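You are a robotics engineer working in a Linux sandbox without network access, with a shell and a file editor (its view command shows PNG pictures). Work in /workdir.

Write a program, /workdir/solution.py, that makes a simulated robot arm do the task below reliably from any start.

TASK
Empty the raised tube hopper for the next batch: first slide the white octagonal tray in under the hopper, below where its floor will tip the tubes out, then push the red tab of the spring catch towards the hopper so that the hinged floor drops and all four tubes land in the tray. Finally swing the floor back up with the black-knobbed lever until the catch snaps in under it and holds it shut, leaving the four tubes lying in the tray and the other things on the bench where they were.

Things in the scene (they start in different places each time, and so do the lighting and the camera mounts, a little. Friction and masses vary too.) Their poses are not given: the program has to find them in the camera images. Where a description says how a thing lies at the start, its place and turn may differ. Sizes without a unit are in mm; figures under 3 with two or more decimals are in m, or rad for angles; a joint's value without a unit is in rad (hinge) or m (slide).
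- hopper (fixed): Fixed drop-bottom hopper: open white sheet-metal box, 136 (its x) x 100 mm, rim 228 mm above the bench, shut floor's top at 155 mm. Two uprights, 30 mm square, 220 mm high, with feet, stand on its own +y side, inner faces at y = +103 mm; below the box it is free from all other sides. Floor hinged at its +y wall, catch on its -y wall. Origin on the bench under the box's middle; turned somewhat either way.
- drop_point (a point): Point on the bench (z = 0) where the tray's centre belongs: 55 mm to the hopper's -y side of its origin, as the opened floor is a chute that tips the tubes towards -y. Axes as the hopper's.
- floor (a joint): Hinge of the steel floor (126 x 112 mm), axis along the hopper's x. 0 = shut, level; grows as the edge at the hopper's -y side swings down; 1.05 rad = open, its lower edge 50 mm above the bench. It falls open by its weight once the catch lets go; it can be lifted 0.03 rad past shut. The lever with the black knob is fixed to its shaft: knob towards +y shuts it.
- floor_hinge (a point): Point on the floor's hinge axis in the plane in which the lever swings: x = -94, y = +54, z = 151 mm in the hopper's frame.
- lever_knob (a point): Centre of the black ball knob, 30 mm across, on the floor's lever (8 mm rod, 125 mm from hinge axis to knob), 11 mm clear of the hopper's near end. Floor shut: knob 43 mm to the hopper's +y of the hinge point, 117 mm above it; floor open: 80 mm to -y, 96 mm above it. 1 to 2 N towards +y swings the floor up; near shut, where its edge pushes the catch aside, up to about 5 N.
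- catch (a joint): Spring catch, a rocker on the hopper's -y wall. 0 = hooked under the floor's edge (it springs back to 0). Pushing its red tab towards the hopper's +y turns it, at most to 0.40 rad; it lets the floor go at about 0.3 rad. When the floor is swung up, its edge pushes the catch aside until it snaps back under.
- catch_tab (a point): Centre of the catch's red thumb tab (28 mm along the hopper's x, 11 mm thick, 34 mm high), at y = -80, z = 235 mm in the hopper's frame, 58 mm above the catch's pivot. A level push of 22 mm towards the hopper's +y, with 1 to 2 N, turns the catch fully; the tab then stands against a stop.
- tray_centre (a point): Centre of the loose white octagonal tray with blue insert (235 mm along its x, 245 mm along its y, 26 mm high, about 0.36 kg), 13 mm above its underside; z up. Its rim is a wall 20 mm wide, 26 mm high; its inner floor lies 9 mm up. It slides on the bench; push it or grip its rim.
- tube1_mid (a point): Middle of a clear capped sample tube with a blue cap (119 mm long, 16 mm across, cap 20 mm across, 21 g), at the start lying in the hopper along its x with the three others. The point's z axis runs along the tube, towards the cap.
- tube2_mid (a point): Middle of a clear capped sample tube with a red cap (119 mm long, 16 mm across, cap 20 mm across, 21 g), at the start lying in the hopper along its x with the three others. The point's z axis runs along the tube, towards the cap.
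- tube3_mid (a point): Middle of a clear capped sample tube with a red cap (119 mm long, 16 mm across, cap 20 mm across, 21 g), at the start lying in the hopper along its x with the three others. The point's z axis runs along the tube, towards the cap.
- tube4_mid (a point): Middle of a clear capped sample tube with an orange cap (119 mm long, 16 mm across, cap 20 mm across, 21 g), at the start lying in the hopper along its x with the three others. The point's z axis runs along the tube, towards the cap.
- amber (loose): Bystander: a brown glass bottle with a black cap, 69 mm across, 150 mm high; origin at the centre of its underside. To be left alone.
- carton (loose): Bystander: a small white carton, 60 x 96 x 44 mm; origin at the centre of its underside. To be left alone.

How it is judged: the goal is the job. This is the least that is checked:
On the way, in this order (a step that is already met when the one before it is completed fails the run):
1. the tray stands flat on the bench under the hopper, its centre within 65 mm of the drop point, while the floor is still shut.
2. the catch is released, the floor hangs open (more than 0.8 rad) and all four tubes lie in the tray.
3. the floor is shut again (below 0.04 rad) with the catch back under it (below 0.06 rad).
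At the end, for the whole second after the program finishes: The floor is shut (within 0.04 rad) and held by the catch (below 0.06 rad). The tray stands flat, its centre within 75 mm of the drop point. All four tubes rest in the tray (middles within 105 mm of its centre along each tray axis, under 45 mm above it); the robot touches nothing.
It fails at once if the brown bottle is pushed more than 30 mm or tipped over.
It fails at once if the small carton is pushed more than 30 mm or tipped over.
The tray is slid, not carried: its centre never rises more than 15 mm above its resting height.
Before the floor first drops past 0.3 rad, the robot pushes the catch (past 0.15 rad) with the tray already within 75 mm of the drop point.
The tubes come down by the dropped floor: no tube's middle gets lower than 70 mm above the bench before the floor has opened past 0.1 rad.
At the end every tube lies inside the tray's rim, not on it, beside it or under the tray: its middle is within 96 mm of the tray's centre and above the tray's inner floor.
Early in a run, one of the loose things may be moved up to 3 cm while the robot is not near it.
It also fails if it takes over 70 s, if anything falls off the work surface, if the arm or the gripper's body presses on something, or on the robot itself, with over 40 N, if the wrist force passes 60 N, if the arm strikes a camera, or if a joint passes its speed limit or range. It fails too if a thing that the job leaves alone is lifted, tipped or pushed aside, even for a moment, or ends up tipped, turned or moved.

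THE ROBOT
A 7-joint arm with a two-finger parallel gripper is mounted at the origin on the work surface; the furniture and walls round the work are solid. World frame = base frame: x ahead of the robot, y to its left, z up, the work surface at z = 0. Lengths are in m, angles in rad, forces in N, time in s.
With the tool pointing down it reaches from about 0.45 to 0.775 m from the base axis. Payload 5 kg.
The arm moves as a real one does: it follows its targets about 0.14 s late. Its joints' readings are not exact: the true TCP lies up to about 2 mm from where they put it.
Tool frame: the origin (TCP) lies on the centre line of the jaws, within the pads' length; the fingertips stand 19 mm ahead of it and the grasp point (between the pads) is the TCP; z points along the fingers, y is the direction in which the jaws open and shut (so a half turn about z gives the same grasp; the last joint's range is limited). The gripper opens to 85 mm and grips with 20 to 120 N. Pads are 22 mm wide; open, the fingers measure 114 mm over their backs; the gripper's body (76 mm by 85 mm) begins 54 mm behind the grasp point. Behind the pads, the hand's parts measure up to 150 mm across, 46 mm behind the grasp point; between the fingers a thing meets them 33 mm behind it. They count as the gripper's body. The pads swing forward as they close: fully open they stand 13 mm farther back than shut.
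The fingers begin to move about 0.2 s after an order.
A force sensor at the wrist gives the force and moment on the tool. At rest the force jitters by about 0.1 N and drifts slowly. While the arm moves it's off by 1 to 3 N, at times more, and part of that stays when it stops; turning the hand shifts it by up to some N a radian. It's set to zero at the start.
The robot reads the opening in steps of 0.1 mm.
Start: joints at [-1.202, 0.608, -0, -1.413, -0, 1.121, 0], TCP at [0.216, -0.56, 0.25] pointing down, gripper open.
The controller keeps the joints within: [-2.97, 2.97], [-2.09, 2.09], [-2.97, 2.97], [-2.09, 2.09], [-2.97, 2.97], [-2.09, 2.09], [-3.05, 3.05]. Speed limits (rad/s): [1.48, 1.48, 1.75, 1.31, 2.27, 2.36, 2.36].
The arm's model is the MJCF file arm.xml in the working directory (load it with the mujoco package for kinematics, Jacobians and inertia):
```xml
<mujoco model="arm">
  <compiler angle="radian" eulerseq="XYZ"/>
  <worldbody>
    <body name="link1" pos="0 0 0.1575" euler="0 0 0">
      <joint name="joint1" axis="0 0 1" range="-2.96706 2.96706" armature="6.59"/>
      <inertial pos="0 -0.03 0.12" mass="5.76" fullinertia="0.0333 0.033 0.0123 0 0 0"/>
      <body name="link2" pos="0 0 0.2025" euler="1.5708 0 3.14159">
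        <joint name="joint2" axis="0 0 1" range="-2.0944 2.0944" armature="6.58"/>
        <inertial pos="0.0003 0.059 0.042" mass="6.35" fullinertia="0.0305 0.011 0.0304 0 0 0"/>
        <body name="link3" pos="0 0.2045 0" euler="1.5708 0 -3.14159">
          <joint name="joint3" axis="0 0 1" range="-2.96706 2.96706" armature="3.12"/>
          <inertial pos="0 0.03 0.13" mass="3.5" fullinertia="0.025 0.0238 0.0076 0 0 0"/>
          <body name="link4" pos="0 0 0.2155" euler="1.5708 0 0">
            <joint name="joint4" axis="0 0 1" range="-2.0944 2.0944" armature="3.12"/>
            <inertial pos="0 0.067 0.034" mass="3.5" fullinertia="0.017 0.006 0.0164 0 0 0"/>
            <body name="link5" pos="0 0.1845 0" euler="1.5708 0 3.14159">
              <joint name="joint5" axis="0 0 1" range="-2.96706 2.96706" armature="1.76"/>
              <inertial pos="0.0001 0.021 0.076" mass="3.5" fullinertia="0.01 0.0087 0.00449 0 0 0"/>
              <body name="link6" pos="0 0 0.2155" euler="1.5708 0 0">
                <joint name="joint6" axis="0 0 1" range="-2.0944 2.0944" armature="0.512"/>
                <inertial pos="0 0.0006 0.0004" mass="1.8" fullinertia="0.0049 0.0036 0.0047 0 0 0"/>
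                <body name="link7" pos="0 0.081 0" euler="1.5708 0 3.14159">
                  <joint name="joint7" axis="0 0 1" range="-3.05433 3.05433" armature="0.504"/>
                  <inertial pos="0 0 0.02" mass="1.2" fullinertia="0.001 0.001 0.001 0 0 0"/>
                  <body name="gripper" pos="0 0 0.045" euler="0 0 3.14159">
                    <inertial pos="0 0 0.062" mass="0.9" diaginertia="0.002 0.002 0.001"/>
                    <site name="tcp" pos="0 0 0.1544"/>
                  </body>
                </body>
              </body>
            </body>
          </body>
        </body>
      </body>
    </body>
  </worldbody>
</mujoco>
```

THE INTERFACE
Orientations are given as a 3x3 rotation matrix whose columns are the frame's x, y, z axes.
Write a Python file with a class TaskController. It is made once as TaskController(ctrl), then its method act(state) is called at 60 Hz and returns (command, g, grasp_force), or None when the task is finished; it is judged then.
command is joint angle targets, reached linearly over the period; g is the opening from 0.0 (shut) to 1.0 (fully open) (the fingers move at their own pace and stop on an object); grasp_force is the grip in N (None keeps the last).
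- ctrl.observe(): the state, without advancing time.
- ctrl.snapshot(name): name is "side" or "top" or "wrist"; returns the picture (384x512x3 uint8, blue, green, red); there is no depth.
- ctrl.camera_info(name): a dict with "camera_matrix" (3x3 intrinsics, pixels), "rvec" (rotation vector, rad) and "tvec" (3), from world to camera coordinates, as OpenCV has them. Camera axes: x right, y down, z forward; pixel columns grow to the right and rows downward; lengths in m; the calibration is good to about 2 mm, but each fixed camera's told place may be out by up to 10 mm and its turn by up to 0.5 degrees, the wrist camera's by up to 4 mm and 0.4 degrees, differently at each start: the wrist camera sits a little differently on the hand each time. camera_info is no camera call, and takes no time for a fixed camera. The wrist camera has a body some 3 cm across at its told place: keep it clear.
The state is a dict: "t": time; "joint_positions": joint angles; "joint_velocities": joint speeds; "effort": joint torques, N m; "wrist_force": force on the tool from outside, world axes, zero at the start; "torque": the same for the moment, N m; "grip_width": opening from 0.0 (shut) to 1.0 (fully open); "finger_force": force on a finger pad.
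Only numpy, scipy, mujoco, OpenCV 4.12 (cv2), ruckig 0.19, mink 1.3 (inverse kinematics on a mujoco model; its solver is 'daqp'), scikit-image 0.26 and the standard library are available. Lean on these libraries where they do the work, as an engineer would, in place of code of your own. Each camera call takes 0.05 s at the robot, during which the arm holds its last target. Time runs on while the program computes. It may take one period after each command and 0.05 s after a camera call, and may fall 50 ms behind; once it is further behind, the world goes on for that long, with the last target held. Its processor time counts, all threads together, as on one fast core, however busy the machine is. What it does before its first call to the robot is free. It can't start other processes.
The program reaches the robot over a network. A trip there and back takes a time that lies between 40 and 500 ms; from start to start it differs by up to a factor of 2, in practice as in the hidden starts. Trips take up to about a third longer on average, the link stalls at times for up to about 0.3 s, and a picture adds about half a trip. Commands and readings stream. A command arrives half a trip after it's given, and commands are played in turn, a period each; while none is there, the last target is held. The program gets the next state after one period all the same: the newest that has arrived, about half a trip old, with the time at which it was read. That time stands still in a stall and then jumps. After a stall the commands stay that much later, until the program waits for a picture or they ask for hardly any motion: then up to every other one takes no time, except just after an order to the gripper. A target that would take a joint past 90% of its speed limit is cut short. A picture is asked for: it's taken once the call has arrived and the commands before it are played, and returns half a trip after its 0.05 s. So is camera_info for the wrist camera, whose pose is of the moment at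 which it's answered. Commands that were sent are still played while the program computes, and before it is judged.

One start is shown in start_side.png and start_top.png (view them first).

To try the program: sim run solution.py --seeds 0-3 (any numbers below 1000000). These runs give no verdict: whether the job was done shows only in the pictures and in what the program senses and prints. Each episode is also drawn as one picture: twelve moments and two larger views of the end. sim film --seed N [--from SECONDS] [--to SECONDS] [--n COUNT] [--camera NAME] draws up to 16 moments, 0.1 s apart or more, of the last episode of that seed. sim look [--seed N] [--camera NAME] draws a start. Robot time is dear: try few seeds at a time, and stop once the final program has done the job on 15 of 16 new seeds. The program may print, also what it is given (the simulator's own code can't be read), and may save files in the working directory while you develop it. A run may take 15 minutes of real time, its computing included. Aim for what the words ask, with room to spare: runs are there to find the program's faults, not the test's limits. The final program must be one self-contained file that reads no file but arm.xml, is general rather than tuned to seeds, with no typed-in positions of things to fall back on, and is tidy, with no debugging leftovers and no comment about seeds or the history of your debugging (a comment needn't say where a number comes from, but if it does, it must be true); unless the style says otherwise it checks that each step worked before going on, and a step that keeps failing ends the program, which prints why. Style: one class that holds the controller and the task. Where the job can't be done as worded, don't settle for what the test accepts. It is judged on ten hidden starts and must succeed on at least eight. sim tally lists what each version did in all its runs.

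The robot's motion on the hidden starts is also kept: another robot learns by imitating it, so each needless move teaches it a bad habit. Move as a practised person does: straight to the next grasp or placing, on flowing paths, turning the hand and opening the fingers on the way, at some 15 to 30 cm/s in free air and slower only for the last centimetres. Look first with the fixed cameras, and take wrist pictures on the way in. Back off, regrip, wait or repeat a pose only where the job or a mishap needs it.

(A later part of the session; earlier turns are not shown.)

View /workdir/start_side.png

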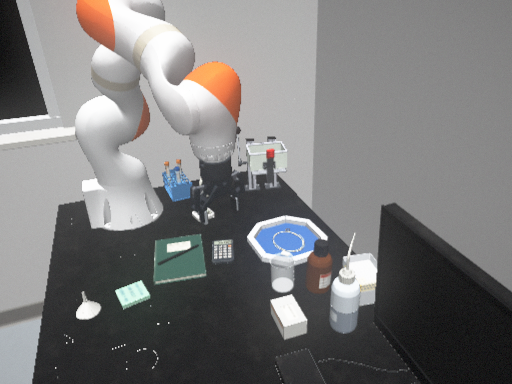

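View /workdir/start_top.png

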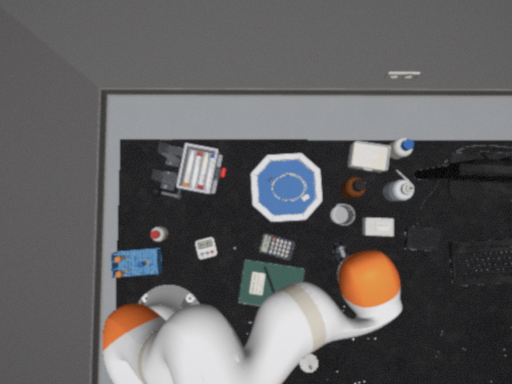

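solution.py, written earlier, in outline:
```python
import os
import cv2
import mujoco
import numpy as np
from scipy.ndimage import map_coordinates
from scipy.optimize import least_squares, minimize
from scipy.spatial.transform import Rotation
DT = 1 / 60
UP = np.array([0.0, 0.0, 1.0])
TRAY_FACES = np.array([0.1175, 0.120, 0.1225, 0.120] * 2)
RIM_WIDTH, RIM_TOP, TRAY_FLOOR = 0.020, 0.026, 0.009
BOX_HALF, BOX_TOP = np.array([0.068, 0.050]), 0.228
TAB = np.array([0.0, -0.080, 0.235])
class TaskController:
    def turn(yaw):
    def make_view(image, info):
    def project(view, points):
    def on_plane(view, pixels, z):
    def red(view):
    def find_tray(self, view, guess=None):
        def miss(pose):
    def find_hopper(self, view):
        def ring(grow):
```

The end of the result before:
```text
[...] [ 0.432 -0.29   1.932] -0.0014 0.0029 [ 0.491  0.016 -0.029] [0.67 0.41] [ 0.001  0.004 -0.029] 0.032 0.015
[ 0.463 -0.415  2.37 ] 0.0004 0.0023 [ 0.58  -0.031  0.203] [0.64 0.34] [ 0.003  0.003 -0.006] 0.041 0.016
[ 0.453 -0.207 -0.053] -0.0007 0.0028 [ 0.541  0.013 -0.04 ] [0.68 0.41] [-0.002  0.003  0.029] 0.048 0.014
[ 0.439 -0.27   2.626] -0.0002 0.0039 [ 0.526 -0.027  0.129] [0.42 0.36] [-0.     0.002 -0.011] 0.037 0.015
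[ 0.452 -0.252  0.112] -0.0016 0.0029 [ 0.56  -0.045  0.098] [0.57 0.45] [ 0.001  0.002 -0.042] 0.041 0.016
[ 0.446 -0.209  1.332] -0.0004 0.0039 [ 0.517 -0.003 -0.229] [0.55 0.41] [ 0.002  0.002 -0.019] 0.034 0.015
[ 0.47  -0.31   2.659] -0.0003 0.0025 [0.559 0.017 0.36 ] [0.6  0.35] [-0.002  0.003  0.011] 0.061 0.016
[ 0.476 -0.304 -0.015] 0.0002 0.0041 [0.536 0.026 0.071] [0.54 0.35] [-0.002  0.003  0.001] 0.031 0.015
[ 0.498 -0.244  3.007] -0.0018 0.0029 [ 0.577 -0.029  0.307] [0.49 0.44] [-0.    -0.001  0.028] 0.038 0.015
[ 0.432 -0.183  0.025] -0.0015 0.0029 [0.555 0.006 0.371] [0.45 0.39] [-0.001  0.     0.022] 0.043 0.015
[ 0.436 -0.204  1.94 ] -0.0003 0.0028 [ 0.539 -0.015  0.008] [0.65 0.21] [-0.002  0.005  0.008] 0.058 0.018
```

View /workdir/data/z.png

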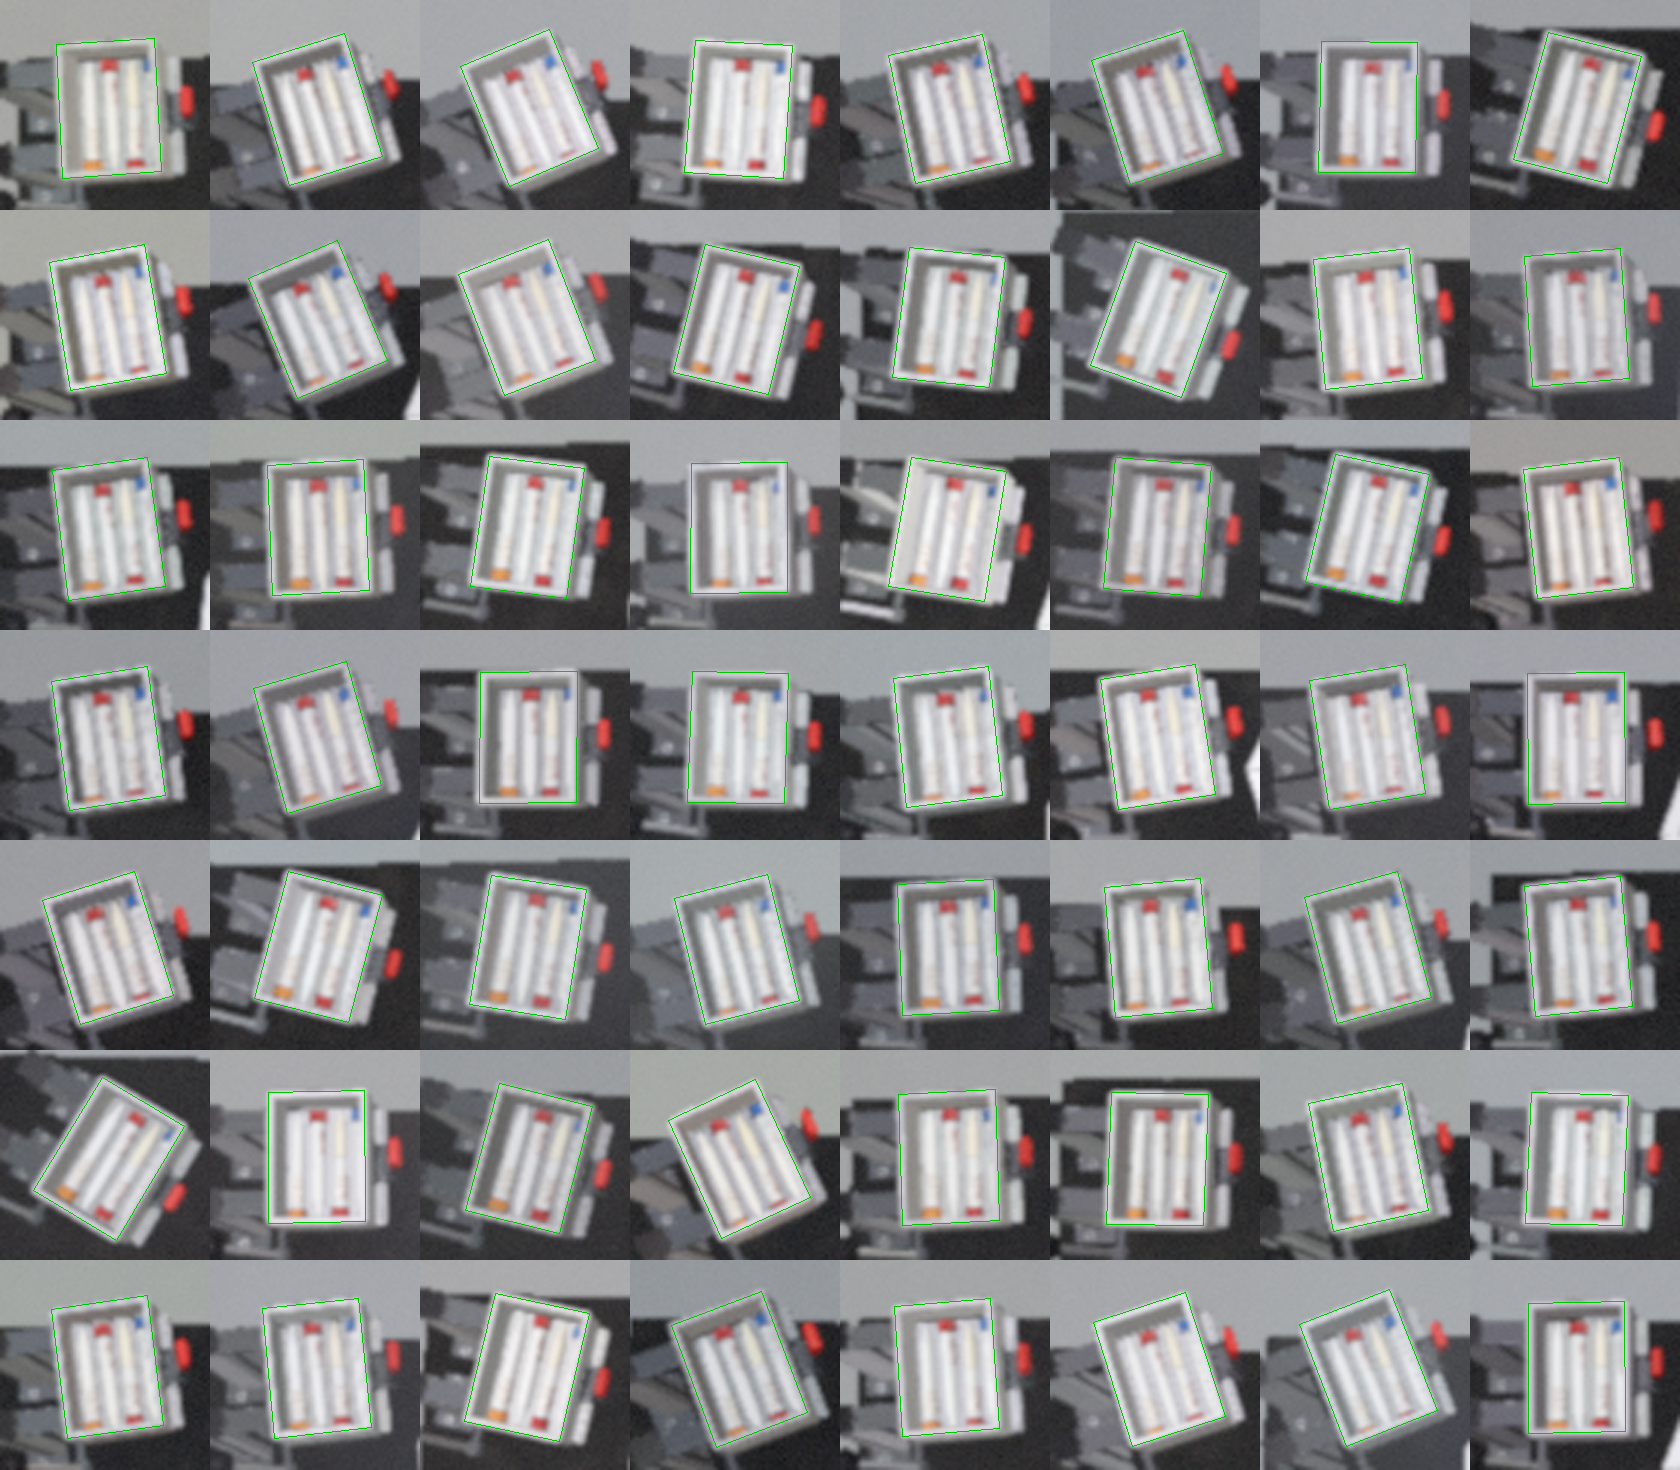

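```bash
cd /workdir; cp solution.py dev/perc0.py; cat dev/perc0.py > dev/explore.py; cat >> dev/explore.py <<'E'

    def __init__(self, ctrl):
        self.ctrl = ctrl
        self.model = mujoco.MjModel.from_xml_path("arm.xml")
        self.data = mujoco.MjData(self.model)
        self.state = ctrl.observe()
        self.q = np.array(self.state["joint_positions"])
        self.pos, rot = self.fk(self.q)
        self.yaw = np.arctan2(rot[1,0], rot[0,0]); print(rot)
        self.g=1.0
        self.job = self.run(); self.log={}
    def act(self, state):
        self.state = state
        return next(self.job, None)
    def fk(self, q):
        self.data.qpos[:] = q
        mujoco.mj_kinematics(self.model, self.data)
        return self.data.site_xpos[0].copy(), self.data.site_xmat[0].reshape(3, 3).copy()
    def ik(self,pos,yaw):
        q=self.q.copy(); want=self.turn(yaw)@np.diag([1,-1,-1.]); J=np.zeros((6,7)); u=[0,1,3,4,5,6]
        for _ in range(3):
            p,r=self.fk(q); mujoco.mj_comPos(self.model,self.data); mujoco.mj_jacSite(self.model,self.data,J[:3],J[3:],0)
            q[u]+=np.linalg.solve(J[:,u],np.r_[pos-p,Rotation.from_matrix(want@r.T).as_rotvec()])
        return q
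    def go(self,pos,yaw):
        a=np.r_[self.pos,self.yaw];b=np.r_[pos,self.yaw+(yaw-self.yaw+np.pi)%(2*np.pi)-np.pi]
        n=int(max(.6,np.linalg.norm(b[:3]-a[:3])/.17)*60)
        for i in range(1,n+25):
            s=min(i/n,1);x=a+(b-a)*s**3*(10-15*s+6*s*s);self.pos,self.yaw=x[:3],x[3]
            self.q=self.ik(self.pos,self.yaw); self.log.setdefault('tr',[]).append((x,self.state)); yield self.q,self.g,None
    def look(self,n,k):
        im=self.ctrl.snapshot(n);i=self.ctrl.camera_info(n);v=self.make_view(im,i);v['tcp']=self.fk(self.ctrl.observe()['joint_positions']);self.log[k]=v;return v
    def run(self):
        import pickle
        v=self.look('top','top0');self.look('wrist','w0');t,_=self.find_tray(v);h=self.find_hopper(v)[0];self.log['h']=h
        H=lambda *p:self.turn(h[2])@p+np.r_[h[:2],0]
        off=np.pi
        c=self.log['w0']['C']-self.pos; off=self.yaw-np.arctan2(c[1],c[0]); print(off); off=round(off/np.pi)*np.pi
        self.g=.5
        yield from self.go(np.r_[t[:2],.2]+[0,-.11,0],off)
        self.look('wrist','w1');self.look('top','top1')
        yield from self.go(np.r_[t[:2],.12]+[0,-.09,0],off)
        self.look('wrist','w2')
        self.g=0
        yield from self.go(H(0,-.17,.25),off+h[2])
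        yield from self.go(H(0,-.125,.25),off+h[2])
        self.look('wrist','w3');self.look('side','s3');self.look('top','t3')
        yield from self.go(H(0,-.1,.32),off+h[2])
        self.look('wrist','w4')
        yield from self.go(H(-.094,0.0,.33),off+h[2])
        self.look('wrist','w5')
        yield from self.go(H(-.094,0.03,.27),off+h[2])
        self.look('wrist','w6');self.look('side','s6')
        pickle.dump(self.log,open(f'data/e_{h[0]:.3f}.pkl','wb'))
E
sim run dev/explore.py --seeds 1-2; cat > dev/v2.py <<'E'
import cv2,numpy as np,pickle,glob
rows=[]
for f in sorted(glob.glob('data/e_*.pkl')):
    d=pickle.load(open(f,'rb'))
    ims=[d[k]['bgr'] for k in 'w1 w2 top1 w3 w4 w5 w6 s3 s6'.split()]
    cv2.imwrite(f[:-4]+'.png',np.vstack([np.hstack(ims[i:i+3]) for i in (0,3,6)]))
    for k in ('w0','w1','w3'):
        p,R=d[k]['tcp'];print(R.T@(d[k]['C']-p),(R.T@d[k]['R']).round(4).tolist())
E
python dev/v2.py; ls data
```

```text
seed 1: ran (13.47 s, 0.08 s of it while the program computed)
  peaks (forces smoothed over 0.04 s; joint_speed as a share of its limit): {'wrist_N': 2.19, 'joint_speed': 0.48}
  printed:
    [[ 3.60499930e-01 -9.32759240e-01 -3.58750758e-06]
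     [-9.32759240e-01 -3.60499930e-01  2.25268803e-05]
     [-2.23054520e-05 -4.77465794e-06 -1.00000000e+00]]
    0.008668165810061357
seed 2: ran (14.3 s, 0.07 s of it while the program computed)
  peaks (forces smoothed over 0.04 s; joint_speed as a share of its limit): {'wrist_N': 2.16, 'joint_speed': 0.68}
  printed:
    [[ 3.60512283e-01 -9.32754466e-01 -7.90074476e-06]
     [-9.32754466e-01 -3.60512283e-01  2.03054704e-05]
     [-2.17883337e-05  4.90834735e-08 -1.00000000e+00]]
    0.008719704437171405
seed 1 drawn, picture: /workdir/pics/film_6_1.png
seed 2 drawn, picture: /workdir/pics/film_6_2.png
2 run
[ 0.08176537  0.00070887 -0.12365016] [[0.0007, -0.9492, -0.3146], [1.0, 0.0009, -0.0004], [0.0007, -0.3146, 0.9492]]
[ 0.08175882  0.00070786 -0.12364614] [[0.0007, -0.9492, -0.3146], [1.0, 0.0009, -0.0004], [0.0007, -0.3146, 0.9492]]
[ 0.08176177  0.00070773 -0.12365306] [[0.0007, -0.9492, -0.3146], [1.0, 0.0009, -0.0005], [0.0007, -0.3146, 0.9492]]
[ 0.08176141  0.0006936  -0.1236473 ] [[0.0007, -0.9492, -0.3146], [1.0, 0.0009, -0.0004], [0.0007, -0.3146, 0.9492]]
[ 0.08177046  0.00069344 -0.12364074] [[0.0007, -0.9492, -0.3146], [1.0, 0.0009, -0.0004], [0.0007, -0.3146, 0.9492]]
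[ 0.08176415  0.00069515 -0.12363781] [[0.0007, -0.9492, -0.3146], [1.0, 0.0009, -0.0004], [0.0007, -0.3146, 0.9492]]
e_0.538.pkl
e_0.538.png
e_0.574.pkl
e_0.574.png
p0_1014.pkl
p1_1015.pkl
p2_1018.pkl
p3_1016.pkl
tops.png
z.png
```

View /workdir/data/e_0.538.png

View /workdir/data/e_0.574.png

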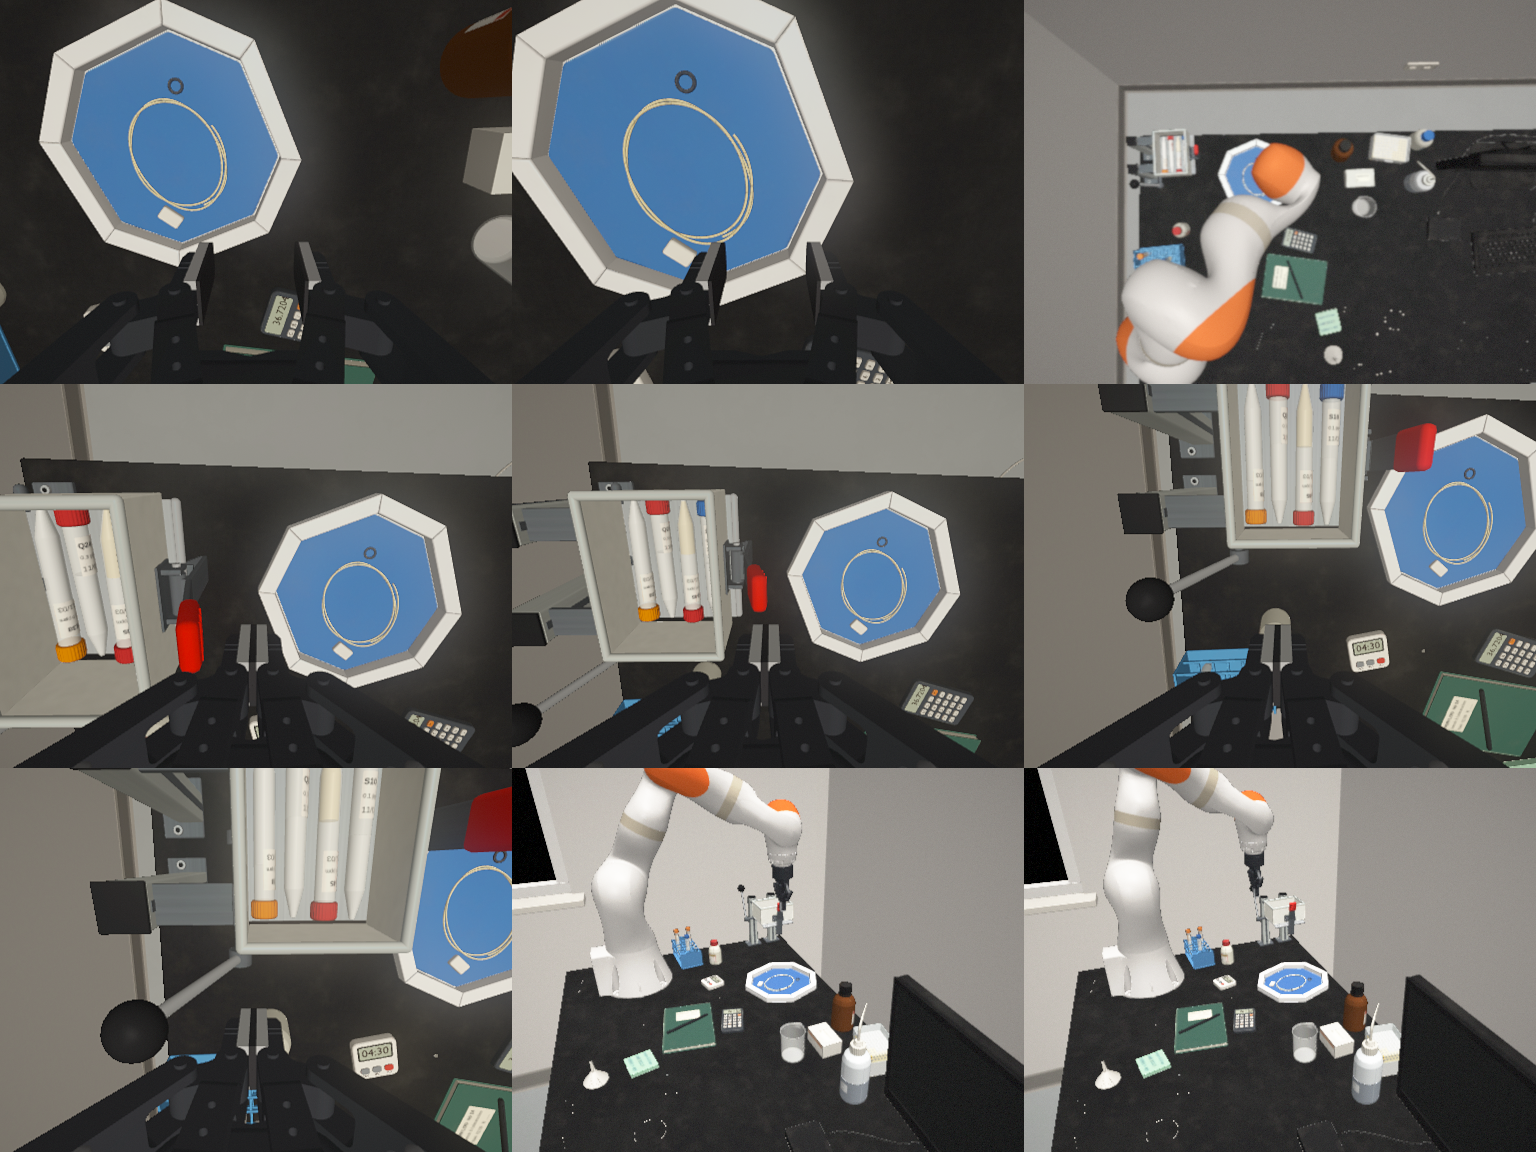

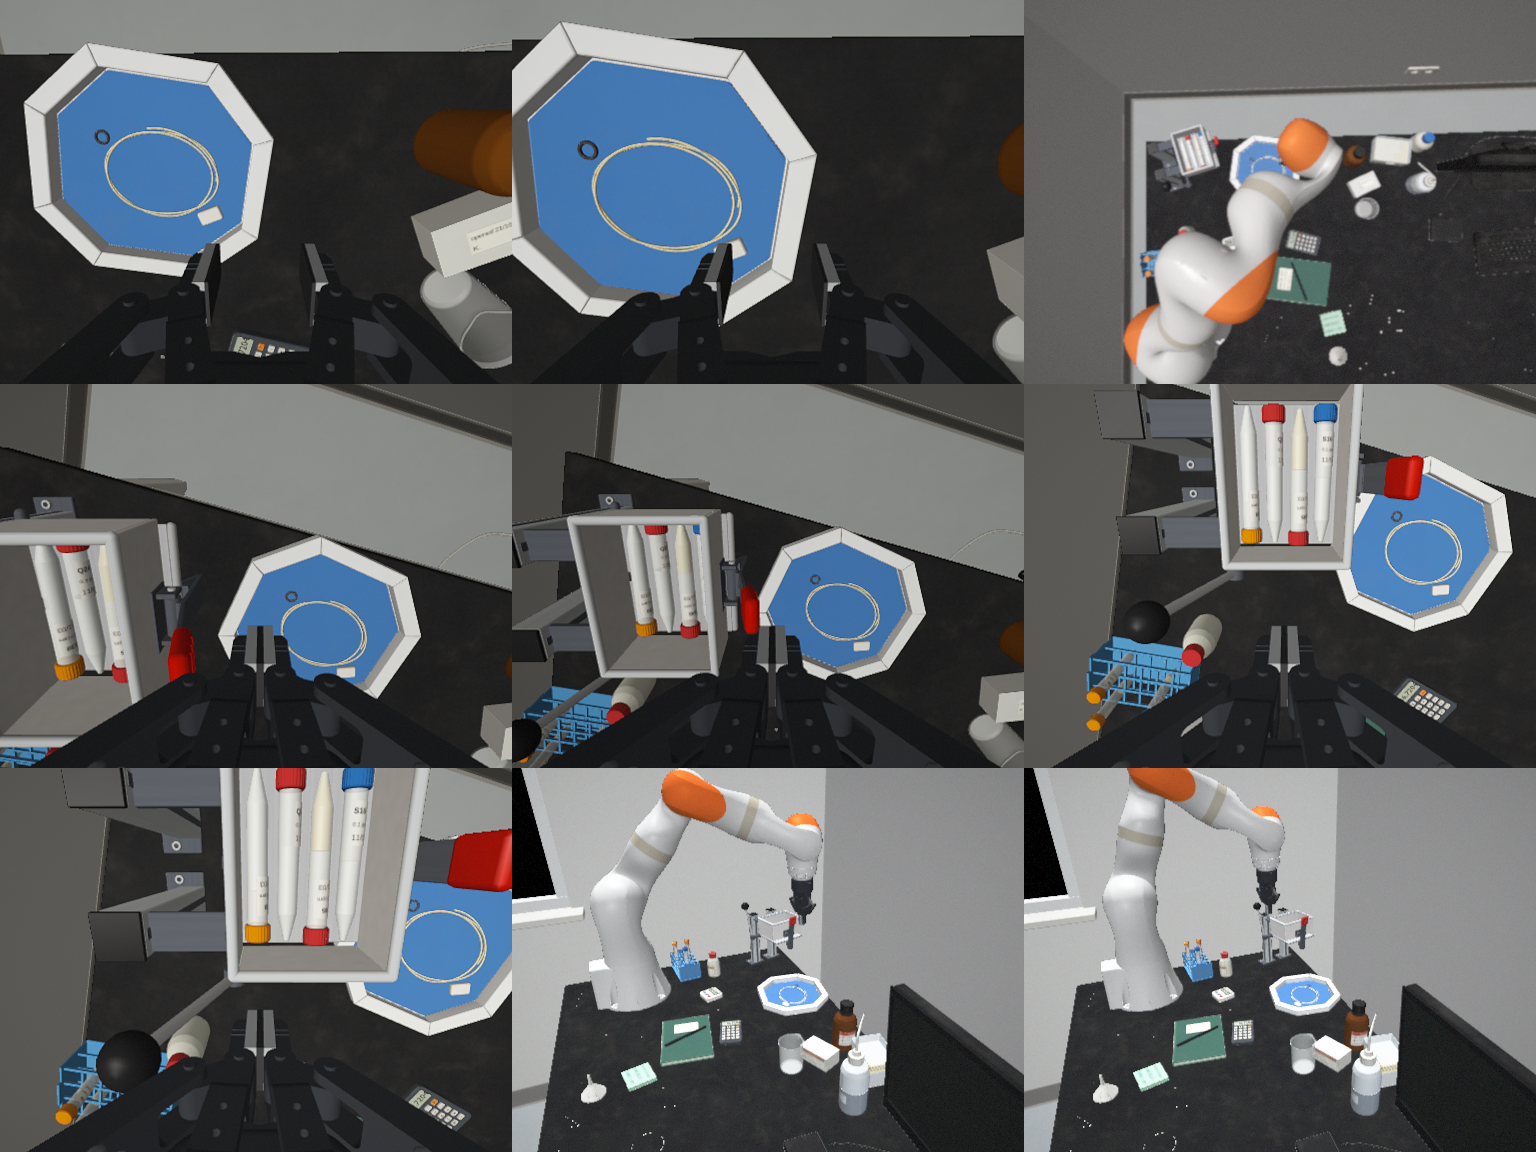

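```bash
cd /workdir; cat > dev/t2.py <<'E'
import sys;sys.path.insert(0,'.')
from solution import *
import pickle,glob,time
np.set_printoptions(precision=4,suppress=True,linewidth=150)
T=TaskController.__new__(TaskController)
out=[];o2=[]
for f in sorted(glob.glob('data/e_*.pkl')):
    d=pickle.load(open(f,'rb'));v=d['w1']
    p,r=T.find_tray(v);print(p,T.find_tray(d['top0'])[0],T.find_tray(d['w2'])[0],T.find_tray(d['w4'])[0])
    g=(np.arange(600)-300)*.0005
    for z in (.026,):
        X,Y=np.meshgrid(g,g);P=np.dstack([p[0]-Y,p[1]-X,0*X+z]);uv=T.project(v,P).astype(np.float32)
        im=cv2.remap(v['bgr'],uv[...,0],uv[...,1],cv2.INTER_CUBIC);out.append(im)
    h,s,vv=cv2.split(cv2.cvtColor(im,cv2.COLOR_BGR2HSV))
    c=max(cv2.findContours((vv>120).astype(np.uint8),0,1)[0],key=cv2.contourArea);a=cv2.approxPolyDP(cv2.convexHull(c),6,True)[:,0]
    a=-(a[:,::-1]-300)*.5;print(a.tolist());e=np.roll(a,-1,0)-a;L=np.hypot(*e.T);n=np.c_[e[:,1],-e[:,0]]/L[:,None];print(L,np.degrees(np.arctan2(n[:,1],n[:,0])),(n*a).sum(1),sep='\n')
    o2.append(cv2.resize(d['w3']['bgr'][200:350,160:360],None,fx=3,fy=3,interpolation=cv2.INTER_CUBIC))
cv2.imwrite('data/z.png',np.vstack([np.hstack(out),np.hstack(o2),np.clip(np.hstack(o2)*3.,0,255).astype(np.uint8)]))
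tr=d['tr'];print(len(tr))
import matplotlib
E
python dev/t2.py
```

View /workdir/data/z.png

```text
[ 0.4792 -0.2272  1.9726] [ 0.451  -0.2065  0.3973] [ 0.4798 -0.2272  1.9839] [ 0.4817 -0.229   1.979 ]
[[132.0, -9.0], [101.0, -85.0], [-11.0, -132.0], [-92.0, -98.5], [-134.5, 5.5], [-103.0, 83.0], [10.5, 131.0], [90.5, 98.0], [131.5, 3.0]]
[ 82.0792 121.4619  87.6541 112.3488  83.657  123.2325  86.539  103.4698  12.0104]
[ 157.8097  112.765    67.531    22.2276  -22.1194  -67.0761 -112.4161 -156.656  -177.6141]
[-125.6225 -117.4607 -126.1834 -122.4246 -126.6719 -116.5642 -125.1054 -121.9245 -131.5109]
[ 0.5168 -0.2566  3.0005] [ 0.515  -0.2603  2.927 ] [ 0.5176 -0.2546  2.9889] [ 0.5206 -0.2574 -0.1435]
[[150.0, -149.5], [117.5, -149.5], [-72.5, -111.0], [-102.5, -71.5], [-121.5, -22.5], [-105.5, 77.5], [-36.5, 128.5], [126.0, 120.5], [150.0, 114.0]]
[ 32.5    193.8614  49.6009  52.5547 101.2719  85.8021 162.6968  24.8646 263.5   ]
[  90.       78.5452   37.2164   21.1941   -9.0903  -53.5308  -92.8184 -105.1541 -180.    ]
[-149.5    -123.1872 -124.8717 -121.4163 -116.4193 -125.0319 -126.5498 -149.2481 -150.    ]
567
Traceback (most recent call last):
  File "/workdir/dev/t2.py", line 20, in <module>
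    import matplotlib
ModuleNotFoundError: No module named 'matplotlib'
```

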